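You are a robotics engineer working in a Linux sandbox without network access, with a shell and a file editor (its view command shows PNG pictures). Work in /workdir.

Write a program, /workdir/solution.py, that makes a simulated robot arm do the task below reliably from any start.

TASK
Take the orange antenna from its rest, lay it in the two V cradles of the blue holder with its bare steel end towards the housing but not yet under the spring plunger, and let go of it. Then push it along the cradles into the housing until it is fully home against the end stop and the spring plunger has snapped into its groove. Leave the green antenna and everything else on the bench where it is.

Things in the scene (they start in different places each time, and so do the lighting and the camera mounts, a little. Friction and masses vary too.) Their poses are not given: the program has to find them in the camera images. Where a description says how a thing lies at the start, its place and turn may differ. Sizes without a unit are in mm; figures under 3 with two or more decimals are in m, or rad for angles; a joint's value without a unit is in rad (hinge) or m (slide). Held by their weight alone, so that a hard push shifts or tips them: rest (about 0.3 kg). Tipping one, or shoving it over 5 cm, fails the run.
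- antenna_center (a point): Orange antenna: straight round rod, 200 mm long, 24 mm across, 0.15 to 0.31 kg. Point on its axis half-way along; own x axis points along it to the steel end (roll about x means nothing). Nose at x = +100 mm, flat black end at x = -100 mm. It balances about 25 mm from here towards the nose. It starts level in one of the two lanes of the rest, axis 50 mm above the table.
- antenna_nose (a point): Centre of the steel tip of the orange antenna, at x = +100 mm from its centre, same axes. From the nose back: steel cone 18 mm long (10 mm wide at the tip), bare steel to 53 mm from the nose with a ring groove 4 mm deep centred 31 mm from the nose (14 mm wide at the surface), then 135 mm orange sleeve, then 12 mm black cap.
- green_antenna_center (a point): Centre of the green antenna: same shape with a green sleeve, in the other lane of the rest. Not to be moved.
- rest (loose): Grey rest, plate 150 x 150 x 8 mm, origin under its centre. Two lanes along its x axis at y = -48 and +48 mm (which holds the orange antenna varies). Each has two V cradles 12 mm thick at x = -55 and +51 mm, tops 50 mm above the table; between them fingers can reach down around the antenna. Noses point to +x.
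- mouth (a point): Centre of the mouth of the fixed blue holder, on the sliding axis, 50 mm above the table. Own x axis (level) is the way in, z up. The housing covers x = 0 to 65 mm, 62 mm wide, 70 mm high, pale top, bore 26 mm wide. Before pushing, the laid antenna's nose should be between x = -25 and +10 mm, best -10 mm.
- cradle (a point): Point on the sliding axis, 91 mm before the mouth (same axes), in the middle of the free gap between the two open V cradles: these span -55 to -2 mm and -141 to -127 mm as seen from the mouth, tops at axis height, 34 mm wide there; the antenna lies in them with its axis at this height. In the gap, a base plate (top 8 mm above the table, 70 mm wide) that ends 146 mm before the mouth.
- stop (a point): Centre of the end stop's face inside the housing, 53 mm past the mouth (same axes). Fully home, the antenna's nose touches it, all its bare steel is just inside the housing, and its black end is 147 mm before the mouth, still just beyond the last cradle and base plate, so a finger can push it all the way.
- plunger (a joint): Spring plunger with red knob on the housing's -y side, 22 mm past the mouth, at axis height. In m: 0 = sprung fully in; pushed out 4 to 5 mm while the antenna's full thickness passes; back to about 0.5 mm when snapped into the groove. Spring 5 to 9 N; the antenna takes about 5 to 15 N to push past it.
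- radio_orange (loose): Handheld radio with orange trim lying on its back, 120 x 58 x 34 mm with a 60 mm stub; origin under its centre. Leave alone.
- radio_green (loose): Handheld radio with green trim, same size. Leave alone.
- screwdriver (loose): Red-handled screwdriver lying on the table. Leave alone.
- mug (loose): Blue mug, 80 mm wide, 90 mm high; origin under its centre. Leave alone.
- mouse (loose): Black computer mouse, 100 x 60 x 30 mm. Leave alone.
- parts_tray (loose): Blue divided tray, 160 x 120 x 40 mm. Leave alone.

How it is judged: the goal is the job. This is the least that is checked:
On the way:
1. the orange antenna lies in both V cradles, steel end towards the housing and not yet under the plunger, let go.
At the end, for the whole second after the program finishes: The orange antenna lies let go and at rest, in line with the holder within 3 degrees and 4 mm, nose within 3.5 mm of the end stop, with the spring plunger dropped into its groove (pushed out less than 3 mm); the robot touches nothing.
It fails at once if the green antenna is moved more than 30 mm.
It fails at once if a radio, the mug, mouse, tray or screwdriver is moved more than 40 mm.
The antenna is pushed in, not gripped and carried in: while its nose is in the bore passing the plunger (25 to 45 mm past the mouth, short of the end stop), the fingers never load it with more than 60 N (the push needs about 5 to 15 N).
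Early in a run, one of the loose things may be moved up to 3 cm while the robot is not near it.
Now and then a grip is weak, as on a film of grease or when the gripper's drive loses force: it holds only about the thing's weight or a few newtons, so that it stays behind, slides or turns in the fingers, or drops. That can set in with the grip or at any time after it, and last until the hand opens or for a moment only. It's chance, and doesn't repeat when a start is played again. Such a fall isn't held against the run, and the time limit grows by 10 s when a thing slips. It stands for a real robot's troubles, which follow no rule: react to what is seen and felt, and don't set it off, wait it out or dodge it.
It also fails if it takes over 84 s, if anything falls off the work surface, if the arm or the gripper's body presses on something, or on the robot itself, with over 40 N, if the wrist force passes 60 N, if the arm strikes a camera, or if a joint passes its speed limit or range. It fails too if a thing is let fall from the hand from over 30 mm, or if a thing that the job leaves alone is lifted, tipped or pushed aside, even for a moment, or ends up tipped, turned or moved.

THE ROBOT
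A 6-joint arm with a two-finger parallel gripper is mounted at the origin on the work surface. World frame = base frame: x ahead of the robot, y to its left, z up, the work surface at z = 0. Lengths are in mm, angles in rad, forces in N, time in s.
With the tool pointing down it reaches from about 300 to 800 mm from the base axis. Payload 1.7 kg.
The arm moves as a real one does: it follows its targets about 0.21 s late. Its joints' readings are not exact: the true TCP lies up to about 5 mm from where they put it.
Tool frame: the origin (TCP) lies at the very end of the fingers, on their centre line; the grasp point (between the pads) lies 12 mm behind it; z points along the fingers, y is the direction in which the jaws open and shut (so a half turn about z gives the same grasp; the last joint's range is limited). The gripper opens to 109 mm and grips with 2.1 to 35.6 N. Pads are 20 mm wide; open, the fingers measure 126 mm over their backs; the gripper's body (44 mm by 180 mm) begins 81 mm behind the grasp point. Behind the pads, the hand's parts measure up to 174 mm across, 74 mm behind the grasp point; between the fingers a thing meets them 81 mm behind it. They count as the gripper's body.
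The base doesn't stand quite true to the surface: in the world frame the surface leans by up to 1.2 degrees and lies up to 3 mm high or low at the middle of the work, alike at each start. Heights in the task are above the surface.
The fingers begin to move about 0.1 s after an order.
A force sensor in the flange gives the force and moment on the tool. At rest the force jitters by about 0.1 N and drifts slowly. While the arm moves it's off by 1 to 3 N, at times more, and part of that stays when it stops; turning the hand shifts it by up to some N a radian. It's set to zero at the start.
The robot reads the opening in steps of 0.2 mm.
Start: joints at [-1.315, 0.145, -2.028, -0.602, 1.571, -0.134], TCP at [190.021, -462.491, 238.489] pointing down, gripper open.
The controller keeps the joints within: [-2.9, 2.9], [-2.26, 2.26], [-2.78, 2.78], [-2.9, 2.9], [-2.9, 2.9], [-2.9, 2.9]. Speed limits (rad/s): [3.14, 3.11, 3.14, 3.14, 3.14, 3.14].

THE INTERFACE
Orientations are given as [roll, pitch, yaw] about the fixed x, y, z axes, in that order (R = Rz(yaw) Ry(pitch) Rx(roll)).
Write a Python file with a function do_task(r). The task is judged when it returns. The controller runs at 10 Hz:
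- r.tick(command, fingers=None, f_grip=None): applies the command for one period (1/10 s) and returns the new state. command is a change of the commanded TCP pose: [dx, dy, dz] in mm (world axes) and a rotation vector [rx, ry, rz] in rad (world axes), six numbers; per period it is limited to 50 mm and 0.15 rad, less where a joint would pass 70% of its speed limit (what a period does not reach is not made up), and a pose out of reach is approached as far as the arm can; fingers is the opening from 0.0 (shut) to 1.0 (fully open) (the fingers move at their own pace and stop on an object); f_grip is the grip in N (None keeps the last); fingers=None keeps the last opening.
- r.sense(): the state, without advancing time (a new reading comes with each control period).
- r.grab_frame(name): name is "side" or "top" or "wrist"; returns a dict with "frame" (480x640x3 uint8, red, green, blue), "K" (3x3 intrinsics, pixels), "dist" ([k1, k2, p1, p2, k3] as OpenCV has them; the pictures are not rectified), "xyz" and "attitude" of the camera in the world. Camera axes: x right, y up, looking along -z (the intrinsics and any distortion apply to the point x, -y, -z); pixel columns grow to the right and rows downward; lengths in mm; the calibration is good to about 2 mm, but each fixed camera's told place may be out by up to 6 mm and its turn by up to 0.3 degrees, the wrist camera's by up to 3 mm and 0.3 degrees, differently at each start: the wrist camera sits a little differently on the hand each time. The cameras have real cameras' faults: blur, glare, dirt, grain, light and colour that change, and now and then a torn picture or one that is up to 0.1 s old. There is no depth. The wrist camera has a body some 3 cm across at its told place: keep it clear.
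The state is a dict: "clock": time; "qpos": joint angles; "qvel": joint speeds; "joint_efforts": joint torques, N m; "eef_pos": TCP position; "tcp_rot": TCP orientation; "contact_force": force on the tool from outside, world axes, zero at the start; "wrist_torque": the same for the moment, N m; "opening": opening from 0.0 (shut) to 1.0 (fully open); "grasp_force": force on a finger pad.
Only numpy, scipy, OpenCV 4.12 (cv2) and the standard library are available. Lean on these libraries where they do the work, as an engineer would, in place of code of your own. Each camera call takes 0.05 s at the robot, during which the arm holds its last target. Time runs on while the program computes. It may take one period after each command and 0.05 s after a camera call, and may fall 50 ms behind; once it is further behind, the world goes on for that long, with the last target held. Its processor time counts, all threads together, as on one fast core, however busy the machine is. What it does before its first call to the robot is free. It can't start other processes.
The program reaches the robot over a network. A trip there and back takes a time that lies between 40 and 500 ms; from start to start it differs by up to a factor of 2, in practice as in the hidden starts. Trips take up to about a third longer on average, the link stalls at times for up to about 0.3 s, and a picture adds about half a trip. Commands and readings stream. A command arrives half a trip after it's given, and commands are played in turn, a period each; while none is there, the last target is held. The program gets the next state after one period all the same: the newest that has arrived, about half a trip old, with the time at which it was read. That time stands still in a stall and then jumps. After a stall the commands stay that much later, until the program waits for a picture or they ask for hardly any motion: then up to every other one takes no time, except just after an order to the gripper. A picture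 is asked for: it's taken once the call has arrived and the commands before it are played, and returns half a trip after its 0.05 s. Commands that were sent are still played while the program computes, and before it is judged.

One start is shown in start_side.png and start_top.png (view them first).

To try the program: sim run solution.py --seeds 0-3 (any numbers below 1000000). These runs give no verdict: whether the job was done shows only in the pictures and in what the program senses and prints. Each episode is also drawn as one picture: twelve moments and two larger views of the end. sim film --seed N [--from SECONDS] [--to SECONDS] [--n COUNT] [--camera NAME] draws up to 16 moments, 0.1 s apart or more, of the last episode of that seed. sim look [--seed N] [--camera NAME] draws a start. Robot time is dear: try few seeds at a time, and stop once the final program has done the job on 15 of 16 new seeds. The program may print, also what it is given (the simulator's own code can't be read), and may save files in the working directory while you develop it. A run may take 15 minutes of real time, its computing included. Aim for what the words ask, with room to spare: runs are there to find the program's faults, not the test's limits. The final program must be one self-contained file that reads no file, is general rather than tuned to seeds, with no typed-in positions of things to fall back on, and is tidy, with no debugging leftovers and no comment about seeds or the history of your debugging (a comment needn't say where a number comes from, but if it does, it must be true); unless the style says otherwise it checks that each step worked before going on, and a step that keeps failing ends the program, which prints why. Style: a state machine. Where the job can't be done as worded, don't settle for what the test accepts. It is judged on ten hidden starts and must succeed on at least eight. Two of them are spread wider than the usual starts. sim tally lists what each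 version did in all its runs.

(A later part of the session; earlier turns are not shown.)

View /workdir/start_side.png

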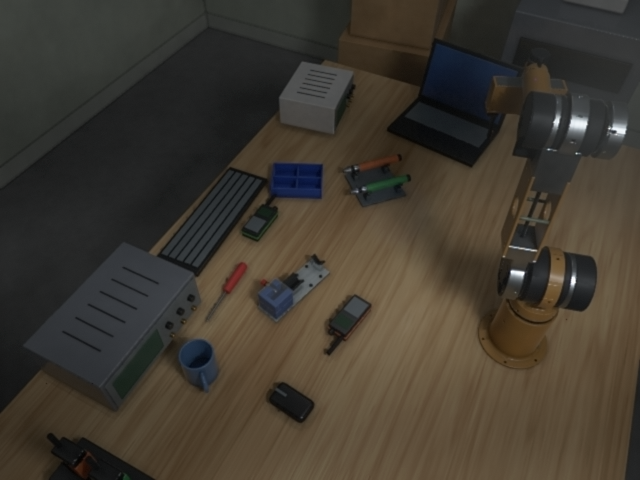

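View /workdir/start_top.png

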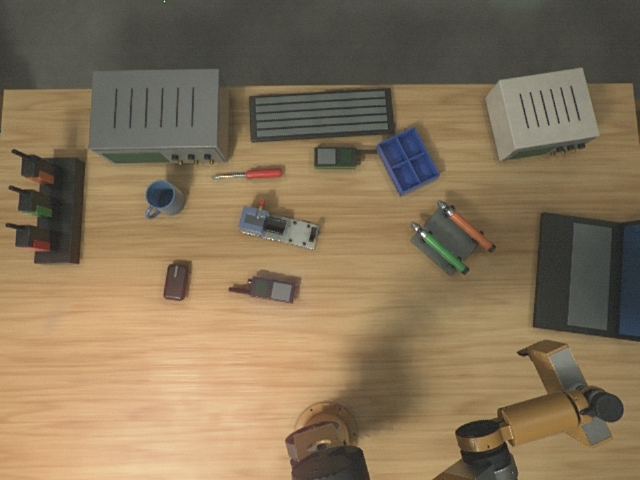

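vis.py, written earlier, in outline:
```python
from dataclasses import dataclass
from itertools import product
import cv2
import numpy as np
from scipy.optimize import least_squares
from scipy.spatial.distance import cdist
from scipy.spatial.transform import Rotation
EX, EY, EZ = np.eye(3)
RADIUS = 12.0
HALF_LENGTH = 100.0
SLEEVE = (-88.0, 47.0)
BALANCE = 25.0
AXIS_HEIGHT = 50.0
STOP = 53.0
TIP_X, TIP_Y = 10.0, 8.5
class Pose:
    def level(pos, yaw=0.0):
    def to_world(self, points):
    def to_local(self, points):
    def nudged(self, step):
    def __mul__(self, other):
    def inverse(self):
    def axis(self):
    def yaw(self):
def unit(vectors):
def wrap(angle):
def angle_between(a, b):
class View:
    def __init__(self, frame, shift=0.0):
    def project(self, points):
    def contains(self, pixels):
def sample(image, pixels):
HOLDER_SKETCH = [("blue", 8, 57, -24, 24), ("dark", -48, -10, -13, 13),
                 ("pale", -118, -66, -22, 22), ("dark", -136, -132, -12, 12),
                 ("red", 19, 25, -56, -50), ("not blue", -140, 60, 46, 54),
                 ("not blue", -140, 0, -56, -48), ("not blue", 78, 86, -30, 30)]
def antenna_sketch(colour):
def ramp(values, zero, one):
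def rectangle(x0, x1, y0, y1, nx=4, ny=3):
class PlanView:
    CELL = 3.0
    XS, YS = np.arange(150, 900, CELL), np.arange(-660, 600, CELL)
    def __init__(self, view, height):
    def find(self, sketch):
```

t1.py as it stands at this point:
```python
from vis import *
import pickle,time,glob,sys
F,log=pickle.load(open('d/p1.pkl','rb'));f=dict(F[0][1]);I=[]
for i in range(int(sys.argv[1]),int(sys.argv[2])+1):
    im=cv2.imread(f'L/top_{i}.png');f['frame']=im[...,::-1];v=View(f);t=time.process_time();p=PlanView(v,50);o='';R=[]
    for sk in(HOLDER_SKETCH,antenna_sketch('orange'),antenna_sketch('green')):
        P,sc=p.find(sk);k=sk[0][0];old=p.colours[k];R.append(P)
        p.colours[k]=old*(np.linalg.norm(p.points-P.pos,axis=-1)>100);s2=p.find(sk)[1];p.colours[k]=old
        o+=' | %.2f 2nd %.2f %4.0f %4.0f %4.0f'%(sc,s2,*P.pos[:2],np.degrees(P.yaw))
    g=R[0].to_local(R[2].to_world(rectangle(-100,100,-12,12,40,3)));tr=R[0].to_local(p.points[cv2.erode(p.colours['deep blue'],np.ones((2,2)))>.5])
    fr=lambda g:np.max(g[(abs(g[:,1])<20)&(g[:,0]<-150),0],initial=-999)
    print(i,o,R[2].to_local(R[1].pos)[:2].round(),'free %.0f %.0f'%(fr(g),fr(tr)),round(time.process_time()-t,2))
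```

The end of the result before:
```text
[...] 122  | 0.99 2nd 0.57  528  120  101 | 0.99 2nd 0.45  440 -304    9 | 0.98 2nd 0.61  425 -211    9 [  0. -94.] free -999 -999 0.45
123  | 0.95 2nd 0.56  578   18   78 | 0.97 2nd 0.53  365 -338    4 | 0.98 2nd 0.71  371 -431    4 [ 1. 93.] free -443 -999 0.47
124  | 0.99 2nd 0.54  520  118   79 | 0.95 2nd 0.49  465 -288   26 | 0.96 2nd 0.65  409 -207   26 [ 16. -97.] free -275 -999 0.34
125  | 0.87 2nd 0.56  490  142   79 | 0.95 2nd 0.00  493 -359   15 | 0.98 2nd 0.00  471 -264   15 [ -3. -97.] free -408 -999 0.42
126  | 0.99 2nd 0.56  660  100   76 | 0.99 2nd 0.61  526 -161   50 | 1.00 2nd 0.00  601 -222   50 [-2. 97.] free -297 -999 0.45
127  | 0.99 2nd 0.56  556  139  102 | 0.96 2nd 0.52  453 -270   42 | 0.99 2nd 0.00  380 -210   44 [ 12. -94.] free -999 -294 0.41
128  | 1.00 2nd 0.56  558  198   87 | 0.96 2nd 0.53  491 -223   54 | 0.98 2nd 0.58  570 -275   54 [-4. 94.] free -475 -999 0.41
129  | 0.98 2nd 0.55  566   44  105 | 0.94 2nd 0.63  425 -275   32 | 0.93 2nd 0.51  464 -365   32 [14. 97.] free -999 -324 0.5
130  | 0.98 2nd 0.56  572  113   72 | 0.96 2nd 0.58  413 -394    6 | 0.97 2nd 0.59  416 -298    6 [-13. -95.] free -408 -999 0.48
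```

```bash
cd /workdir; python3 -c "
import cv2,numpy as np
I=[cv2.resize(cv2.imread(f'L/top_{i}.png')[150:320,250:500],None,fx=2.5,fy=2.5,interpolation=2) for i in (120,6,121,41,42,76)]
cv2.imwrite('m.png',np.vstack([np.hstack(I[:3]),np.hstack(I[3:6])]))"
for s in 11 76 39 41 17 23 2 3; do p=$(sim look --seed $s --camera side | cut -d' ' -f2); mv $p L/side_$s.png; done; sed "s/top_/side_/; s/F\[0\]\[1\]/F[-2][1]/" t1.py > t1s.py; for s in 11 76 39 41 17 23 2 3; do python3 t1s.py $s $s; done
```

View /workdir/m.png

```text
11  | 0.88 2nd 0.58  642  186   82 | 0.91 2nd 0.60  437 -384   36 | 0.94 2nd 0.74  499 -461   38 [-2. 98.] free -581 -999 0.43
76  | 0.94 2nd 0.61  588  274   96 | 0.53 2nd 0.43  630  278 -104 | 0.78 2nd 0.00  520 -318   48 [516. 317.] free -999 -452 0.39
39  | 0.76 2nd 0.54  596  253   72 | 0.97 2nd 0.00  545 -348   27 | 0.98 2nd 0.69  498 -265   27 [  4. -95.] free -556 -999 0.45
41  | 0.81 2nd 0.58  646   74   93 | 0.94 2nd 0.78  423 -293   40 | 0.97 2nd 0.78  487 -357   39 [-9. 90.] free -999 -166 0.51
17  | 0.90 2nd 0.59  609  170   81 | 0.96 2nd 0.57  368 -314   28 | 0.93 2nd 0.77  407 -401   30 [ 9. 95.] free -999 -999 0.4
23  | 0.92 2nd 0.60  531  161   74 | 0.94 2nd 0.59  519 -316    6 | 0.98 2nd 0.00  530 -414    8 [ 2. 99.] free -999 -999 0.35
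2  | 0.79 2nd 0.59  575   66   84 | 0.94 2nd 0.55  435 -221   40 | 0.95 2nd 0.00  495 -290   40 [-1. 91.] free -281 -999 0.33
3  | 0.87 2nd 0.63  527   69   82 | 0.92 2nd 0.62  386 -240   10 | 0.92 2nd 0.63  374 -152   10 [ -4. -89.] free -999 -999 0.47
```

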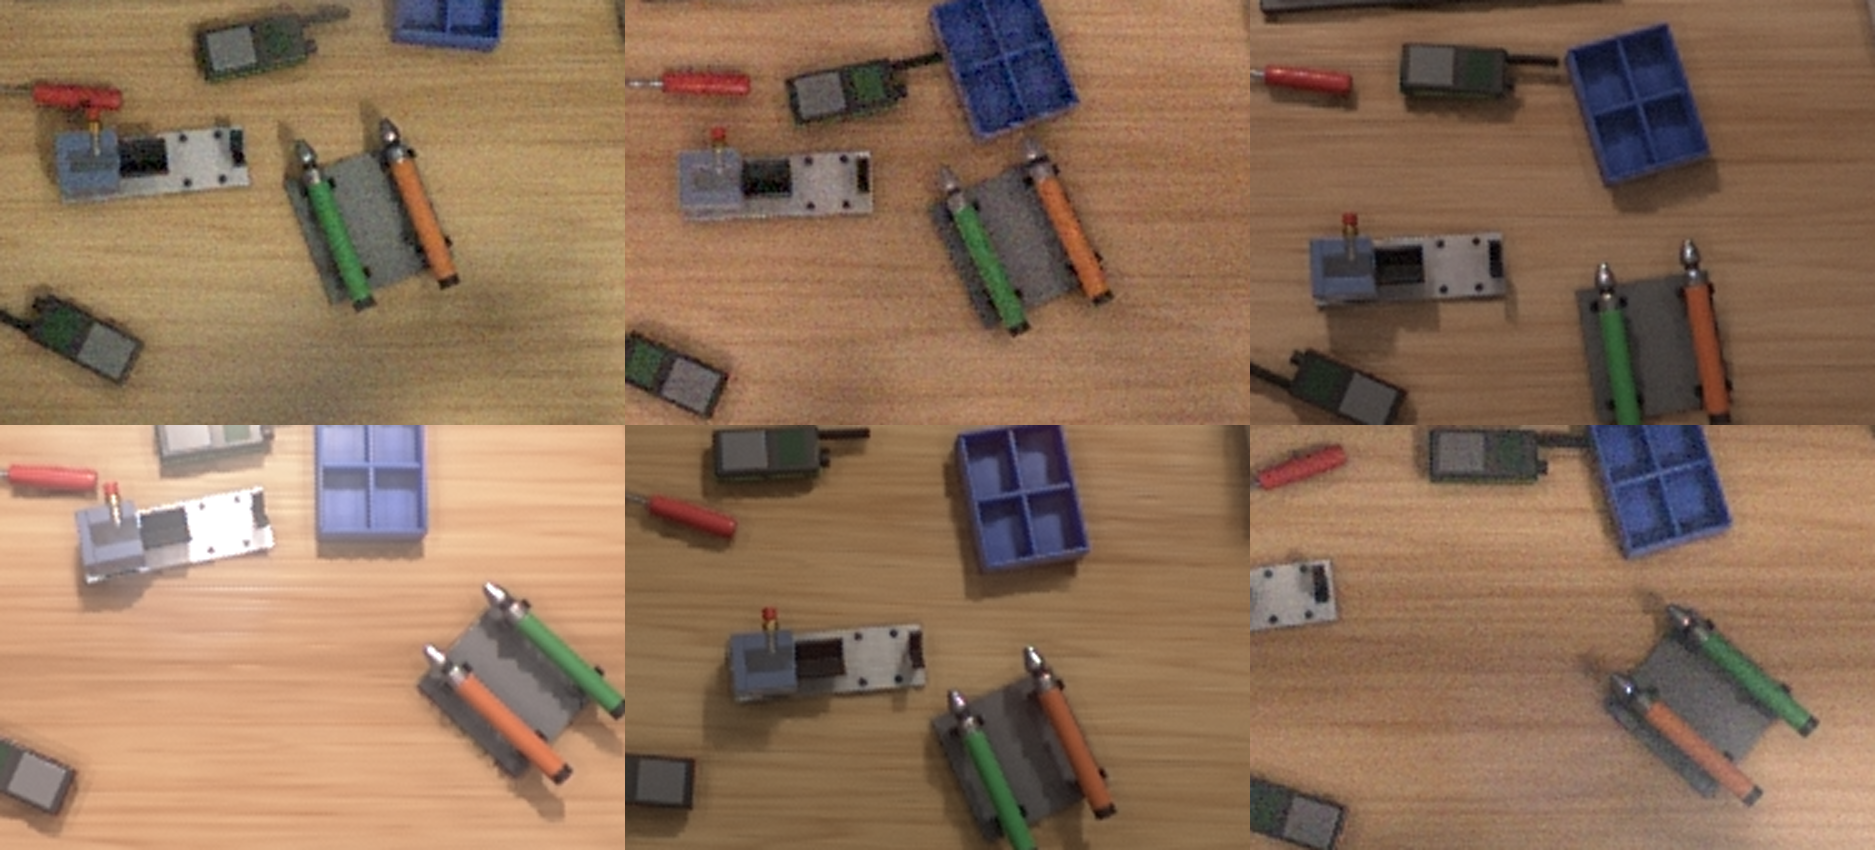

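```bash
cd /workdir; cat >> vis.py <<'E'


# ------------------------------------------------------------ edge fitting
# An edge model is an array of samples (point, a neighbour on the same edge, a
# point inside the part, contrast). The contrast weighs the relative change of
# red, green and blue on crossing the edge inwards; all zeros takes any change.

DARKER, BLUER, ANY = (-0.2, -0.2, -0.2), (-1, 0, 1), (0, 0, 0)
SLEEVE_CONTRAST = {"orange": (1.3, -1, -0.3), "green": (-0.7, 1, -0.3)}


def edge(start, end, inside, contrast, count):
    start, end = np.array(start, float), np.array(end, float)
    points = start + np.outer((np.arange(count) + 0.7) / (count + 0.4), end - start)
    return np.array([[p, p + unit(end - start), inside, contrast] for p in points])


def arc(centre, first, second, angles, inside, contrast):
    def at(angle):
        return centre + first * np.cos(angle) + second * np.sin(angle)
    return np.array([[at(a), at(a + 0.02), inside, contrast] for a in angles])


def holder_edges(top=70,x0=0,x1=65,w=31,pe=-146,pz=8,bx=-75,bz=11,br=4.5,cy=21,cz=46):
    """Housing top, base plate, cradles and bolts, seen from over the housing."""
    lid, plate = (32, 0, top), (-90, 0, pz)
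    parts = [edge((x, -w, top), (x, w, top), lid, BLUER if x else ANY, 12) for x in (x0, x1)]
    for s in (-1, 1):
        parts += [edge((0, w * s, top), (65, w * s, top), lid, BLUER, 12),
                  edge((-146, 35 * s, pz), (-25, 35 * s, pz), plate, BLUER, 14),
                  edge((pe, 25 * s, pz), (pe, 35 * s, pz), plate, BLUER, 2),
                  edge((-55, cy * s, cz), (-8, cy * s, cz), (-30, 0, cz), DARKER, 8),
                  edge((-55, 0, 33), (-55, 17 * s, 50), (-30, 8 * s, 41), DARKER, 4),
                  edge((-141, cy * s, cz), (-127, cy * s, cz), (-134, 0, cz), DARKER, 3),
                  edge((-141, 0, 33), (-141, 17 * s, 50), (-130, 8 * s, 41), DARKER, 4)]
        for x in (bx, bx-40):
            bolt = np.array([x, 26 * s, bz])
            parts.append(arc(bolt, br * EX, br * EY, np.arange(6) * np.pi / 3, bolt, DARKER))
    return np.concatenate(parts)


def antenna_edges(eye, colour):
    """The antenna's outline and sleeve ends as seen from `eye`, in its own axes."""
    reach = np.linalg.norm(eye[1:])
    up = eye * [0, 1, 1] / reach
    side = np.cross(EX, up)
    limb = np.arccos(RADIUS / reach)
    sleeve, middle = SLEEVE_CONTRAST[colour], np.zeros(3)
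    nose = HALF_LENGTH * EX
    parts = [arc(x * EX, RADIUS * up, RADIUS * side, np.linspace(-0.9, 0.9, 9), middle, sleeve)
             for x in SLEEVE]
    for s in (-1, 1):
        rim = RADIUS * (up * np.cos(limb) + s * side * np.sin(limb))
        parts += [edge(SLEEVE[0] * EX + rim, SLEEVE[1] * EX + rim, middle, sleeve, 26),
                  edge(50 * EX + rim, 62 * EX + rim, middle, ANY, 3),
                  edge(82 * EX + rim, nose + rim * 5 / RADIUS, 82 * EX, ANY, 5)]
    return np.concatenate(parts)


def finger_edges(gap,tx=TIP_X,ty=TIP_Y,tz=0):
    """The black fingertips' outline in tool axes, for pads `gap` apart."""
    parts = []
    for s in (-1, 1):
        inner, outer = s * (gap / 2 + 3), s * (gap / 2 + ty)
        inside = (tx, (inner + outer) / 2, -10)
        parts += [edge((tx, inner, tz), (tx, outer, tz), inside, DARKER, 6),
                  edge((tx, outer, tz), (tx, outer, -22), inside, DARKER, 8)]
    return np.concatenate(parts)


def edge_pixels(view, pose, model):
    """Where a model's samples fall in the picture, and their inward normals."""
    at, neighbour, inside = view.project(pose.to_world(model[:, :3])).transpose(1, 0, 2)
    normals = unit((neighbour - at)[:, ::-1] * [-1, 1])
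    return at, normals * np.sign(np.sum((inside - at) * normals, axis=1, keepdims=True))


def edge_strength(image, pixels, normals, contrast, width):
    """How well each pixel (samples x trials) shows its sample's edge."""
    inner = sample(image, pixels + width * normals[:, None])
    outer = sample(image, pixels - width * normals[:, None])
    change = 2 * (inner - outer) / (inner + outer + 20)
    strength = (change @ np.float32(contrast)[:, :, None])[..., 0]
    free = ~contrast.any(axis=1)
    strength[free] = 0.4 * np.linalg.norm(change[free], axis=-1)
    return strength


def snap_to_edges(view, guess, model_at, reach=45, turn=0.14):
    """Try shifts (in pixels) and turns of a rough pose and keep the best."""
    image = cv2.GaussianBlur(view.image, (0, 0), 1.5)
    shifts = np.array(list(product(np.arange(-reach, reach + 1, 3.0), repeat=2)))
    model = model_at(guess.to_local(view.camera.pos))
    middle = model[:, 0].mean(axis=0)
    trials = []
    for yaw in np.arange(-turn, turn + 0.01, 0.035):
        rot = Rotation.from_euler("z", yaw) * guess.rot
        pose = Pose(guess.to_world(middle) - rot.apply(middle), rot)
        at, normals = edge_pixels(view, pose, model)
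        strength = edge_strength(image, at[:, None] + shifts, normals, model[:, 3], 3)
        scores = strength.clip(-0.2, 0.2).mean(axis=0)
        trials.append((scores.max(), shifts[scores.argmax()], pose))
    _, shift, pose = max(trials, key=lambda trial: trial[0])
    here, *moved = view.project(pose.to_world(middle) + np.array([0 * EX, EX, EY]))
    return Pose(pose.pos + [*np.linalg.solve((moved - here).T, shift), 0], pose.rot)


def fit_edges(view, guess, model_at, spread):
    """Fit a pose to the picture's edges; `spread` is the doubt in the guess's six numbers.

    Returns the pose and the share of the model's visible samples that lie on an edge.
    """
    image = cv2.GaussianBlur(view.image, (0, 0), 1.0)
    step = np.zeros(6)
    for reach in (12, 7, 4, 4):
        pose = guess.nudged(step)
        model = model_at(pose.to_local(view.camera.pos))
        at, normals = edge_pixels(view, pose, model)
        offsets = np.arange(-reach, reach + 0.1, 0.25)
        lines = at[:, None] + offsets[:, None] * normals[:, None]
        strength = edge_strength(image, lines, normals, model[:, 3], 1.5)
        peak = (strength * (1 - 0.3 * (offsets / reach) ** 2)).argmax(axis=1)
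        rows = np.arange(len(model))
        visible = view.contains(at)
        good = visible & (strength[rows, peak] > 0.05)
        if good.sum() < 12:
            return guess, 0.0
        points, found, normals = model[good, 0], lines[rows, peak][good], normals[good]

        def misses(trial):
            pixels = view.project(guess.nudged(trial).to_world(points))
            return np.r_[np.sum((pixels - found) * normals, axis=1), trial / spread]

        fit = least_squares(misses, step, loss="cauchy", f_scale=reach / 4, x_scale=spread,
                            ftol=1e-3, max_nfev=12)
        step = fit.x
    return guess.nudged(step), np.sum(np.abs(fit.fun[:-6]) < 1.5) / max(visible.sum(), len(model) / 2)
E
cat > t3.py <<'E'
from vis import *
import pickle,time
np.set_printoptions(precision=2,suppress=True,linewidth=200)
F,log=pickle.load(open('d/p1.pkl','rb'));S={t:s for t,f,s in F};F={t:f for t,f,s in F}
def draw(v,P,m,im=None):
    if im is None: im=cv2.resize(v.image[...,::-1].astype('u1'),None,fx=2,fy=2,interpolation=2)
    for p in v.project(P.to_world(m(P.to_local(v.camera.pos))[:,0])):cv2.circle(im,(int(p[0]*2+1),int(p[1]*2+1)),1,(0,255,255),-1)
    return im
def tool(t):return Pose(S[t]['eef_pos'],Rotation.from_euler('xyz',S[t]['tcp_rot']))
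for t in('a1','a2','h1','h2','half','shut'):
    v=View(F[t]);T=tool(t);P,q=fit_edges(v,T,lambda e:finger_edges(S[t]['opening']*109),np.r_[3,3,3,[.002]*3]);print(t,-T.to_local(P.pos),q)
    if t=='h2':sh=-T.to_local(P.pos)
pv=PlanView(View(F['top']),50);H=pv.find(HOLDER_SKETCH)[0];I=[]
HM=holder_edges()
for t in('h1','h2','h3','h4','h5'):
    t0=time.process_time();v=View(F[t],tool(t).rot.apply(sh));m=lambda e:HM;g=snap_to_edges(v,H,m);P,q=fit_edges(v,g,m,np.r_[10,10,10,.01,.01,.1]);print(t,P.pos,P.rot.as_euler('xyz',degrees=True),q,time.process_time()-t0);I.append(draw(v,P,m))
for t in('a1','a2'):
  im=None
  for c in('orange','green'):
    v=View(F[t],tool(t).rot.apply(sh));A,sc=PlanView(v,50).find(antenna_sketch(c));t0=time.process_time();m=lambda e:antenna_edges(e,c);g=snap_to_edges(v,A,m);P,q=fit_edges(v,g,m,np.r_[10,10,10,.001,.1,.1]);print(t,sc,A.pos,P.pos,P.rot.as_euler('xyz',degrees=True),q,time.process_time()-t0);im=draw(v,P,m,im)
  I.append(draw(v,tool(t),lambda e:finger_edges(109),im))
cv2.imwrite('m.png',np.hstack([I[0][:,400:900],I[1][:,400:900],I[-1][:,300:1200]]))
E
python3 t3.py
```

View /workdir/m.png

```text
a1 [ 2.26  1.81 -0.27] 1.0
a2 [2.05 1.63 0.16] 1.0
h1 [ 2.25  1.92 -0.25] 1.0
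h2 [2.01 1.69 0.4 ] 1.0
half [ 2.35  1.88 -0.72] 1.0
shut [ 3.91  1.84 -3.93] 1.0
h1 [608.66 257.82   4.  ] [ -0.1   -1.09 105.46] 0.9788732394366197 0.06168947299999994
h2 [595.39 279.12  47.5 ] [ -0.27  -1.42 106.11] 0.29411764705882354 0.06833555600000008
h3 [634.72 250.97  48.1 ] [ -0.78   1.93 102.81] 0.24647887323943662 0.06551509500000008
h4 [609.15 270.33  50.36] [ -3.45  -1.36 105.62] 0.44594594594594594 0.0607886430000002
h5 [600.18 266.69  25.75] [ 6.2   8.63 99.36] 0.34108527131782945 0.0566944020000002
a1 0.9607998322261323 [ 522.54 -369.41   50.  ] [ 525.73 -368.75   46.31] [-0.02  2.24 38.2 ] 0.8255813953488372 0.03901224500000011
a1 0.8612538494714206 [ 587.21 -444.01   50.  ] [ 582.58 -446.68   40.85] [-0.02  1.5  36.91] 0.686046511627907 0.040804395000000104
a2 0.9652827175450357 [ 522.21 -369.01   50.  ] [ 525.67 -368.87   44.69] [-0.    2.03 38.23] 0.7790697674418605 0.04112819600000006
a2 0.8470405175550659 [ 581.87 -442.82   50.  ] [ 584.15 -448.77   40.05] [-0.01  1.   38.38] 0.5348837209302325 0.041914575999999926
```

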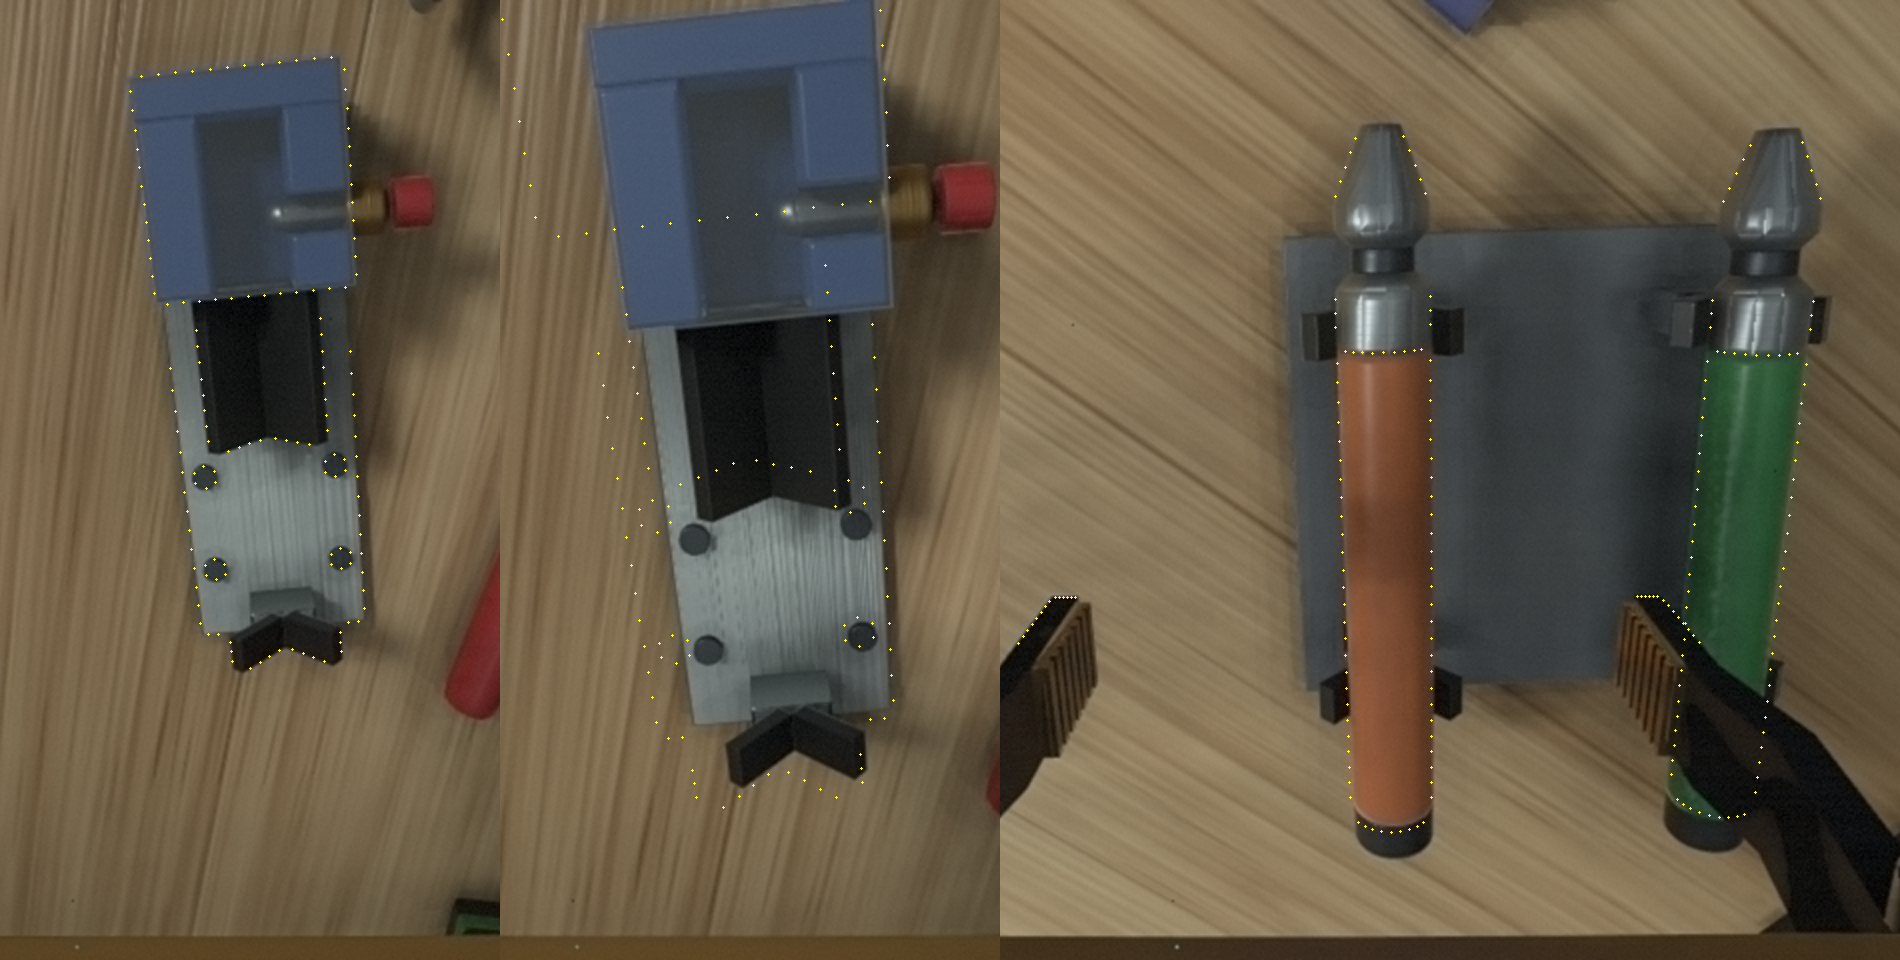

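```bash
cd /workdir; python3 - <<'E'
s=open('vis.py').read()
s=s.replace('''bolt, DARKER))
    return np.concatenate(parts)''','''bolt, DARKER))
    model = np.concatenate(parts)
    model[:, :3, 2] -= AXIS_HEIGHT
    return model''')
s=s.replace('''        peak = (strength * (1 - 0.3 * (offsets / reach) ** 2)).argmax(axis=1)
''','''        # Colour tells which edge it is; the steepest slope tells just where it lies.
        slope = np.linalg.norm(sample(image, lines + normals[:, None])
                               - sample(image, lines - normals[:, None]), axis=-1)
        merit = strength if reach > 4 else slope
        peak = (merit * (1 - 0.3 * (offsets / max(reach, 6)) ** 2)).argmax(axis=1)
''').replace("(12, 7, 4, 4)","(12, 7, 4, 3)")
s=s.replace('''             for x in SLEEVE]
''','''             for x in SLEEVE]
    parts.append(edge(nose - 4 * side, nose + 4 * side, middle, ANY, 3))
''')
open('vis.py','w').write(s)
E
cat >> t3.py <<'E'
def meas(v,P,model):
    image=cv2.GaussianBlur(v.image,(0,0),1.);at,n=edge_pixels(v,P,model);o=np.arange(-3,3.1,.125);L=at[:,None]+o[:,None]*n[:,None]
    sl=np.linalg.norm(sample(image,L+n[:,None])-sample(image,L-n[:,None]),axis=-1);k=sl.argmax(1);return L[np.arange(len(L)),k],n*(v.contains(at)&(k>0)&(k<len(o)-1))[:,None]
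names='top x0 x1 w pe pz bx bz br cy cz'.split();p0=np.array([70,0,65,31,-146,8,-75,11,4.5,21,46.]);ts=['h1','h2','h3','h4','h5'];V=[View(F[t],tool(t).rot.apply(sh)) for t in ts]
Ps=[fit_edges(v,snap_to_edges(v,H,lambda e:HM),lambda e:HM,np.r_[10,10,10,.01,.01,.1])[0] for v in V];x=np.r_[p0,np.zeros(30)]
for it in range(3):
    D=[meas(v,P.nudged(x[11+6*i:17+6*i]),holder_edges(*x[:11])) for i,(v,P) in enumerate(zip(V,Ps))]
    def res(x):
        m=holder_edges(*x[:11])[:,0];return np.concatenate([((v.project(P.nudged(x[11+6*i:17+6*i]).to_world(m))-d[0])*d[1]).sum(1) for i,(v,P,d) in enumerate(zip(V,Ps,D))]+[(x[:11]-p0)/1.5])
    x=least_squares(res,x,loss='cauchy',f_scale=.6).x
print(dict(zip(names,x.round(1).tolist())))
for i,P in enumerate(Ps):Q=P.nudged(x[11+6*i:17+6*i]);print(Q.pos,Q.rot.as_euler('xyz',degrees=True))
E
python3 t3.py
```

```text
a1 [ 1.96  1.89 -0.12] 1.0
a2 [1.84 1.78 0.3 ] 0.9285714285714286
h1 [ 2.    1.93 -0.1 ] 1.0
h2 [1.84 1.77 0.36] 1.0
half [ 2.01  1.91 -0.33] 1.0
shut [ 2.72  1.89 -1.84] 1.0
h1 [608.75 256.68  53.7 ] [  0.05  -1.   105.57] 0.9577464788732394 0.057956852
h2 [608.79 256.62  52.96] [  0.2   -0.64 105.51] 0.8478260869565217 0.0638326950000001
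h3 [608.27 256.54  51.04] [ -0.22  -0.06 105.76] 0.7112676056338029 0.07447476900000005
h4 [608.2  257.08  54.38] [ -0.16  -1.46 105.85] 0.8505747126436781 0.06494376499999999
h5 [608.52 256.31  51.08] [ -0.77   0.26 105.66] 0.7183098591549296 0.06283454399999999
a1 0.9602679016200659 [ 522.54 -369.41   50.  ] [ 526.19 -369.16   43.82] [-0.01  1.48 38.51] 0.8539325842696629 0.050914298999999996
a1 0.8593838521268884 [ 587.21 -444.01   50.  ] [ 584.03 -447.49   39.15] [-0.    0.67 37.84] 0.6966292134831461 0.04812213799999987
a2 0.964125500738859 [ 522.21 -371.01   50.  ] [ 526.31 -368.83   44.45] [ 0.    1.16 38.54] 0.7865168539325843 0.049412639000000036
a2 0.8469988656285784 [ 581.87 -442.82   50.  ] [ 583.59 -446.96   41.06] [-0.03  1.55 37.28] 0.651685393258427 0.04837380899999988
{'top': 67.8, 'x0': -0.2, 'x1': 65.5, 'w': 30.8, 'pe': -146.0, 'pz': 4.4, 'bx': -75.2, 'bz': 8.8, 'br': 5.3, 'cy': 21.2, 'cz': 45.6}
[608.67 256.47  53.2 ] [ -0.36  -0.64 105.59]
[608.61 256.47  53.02] [ -0.27  -0.51 105.59]
[607.97 256.81  51.76] [  0.25   0.04 105.87]
[608.13 257.07  54.88] [ -0.53  -0.94 105.81]
[608.83 256.58  51.84] [ -1.28   0.09 105.47]
```

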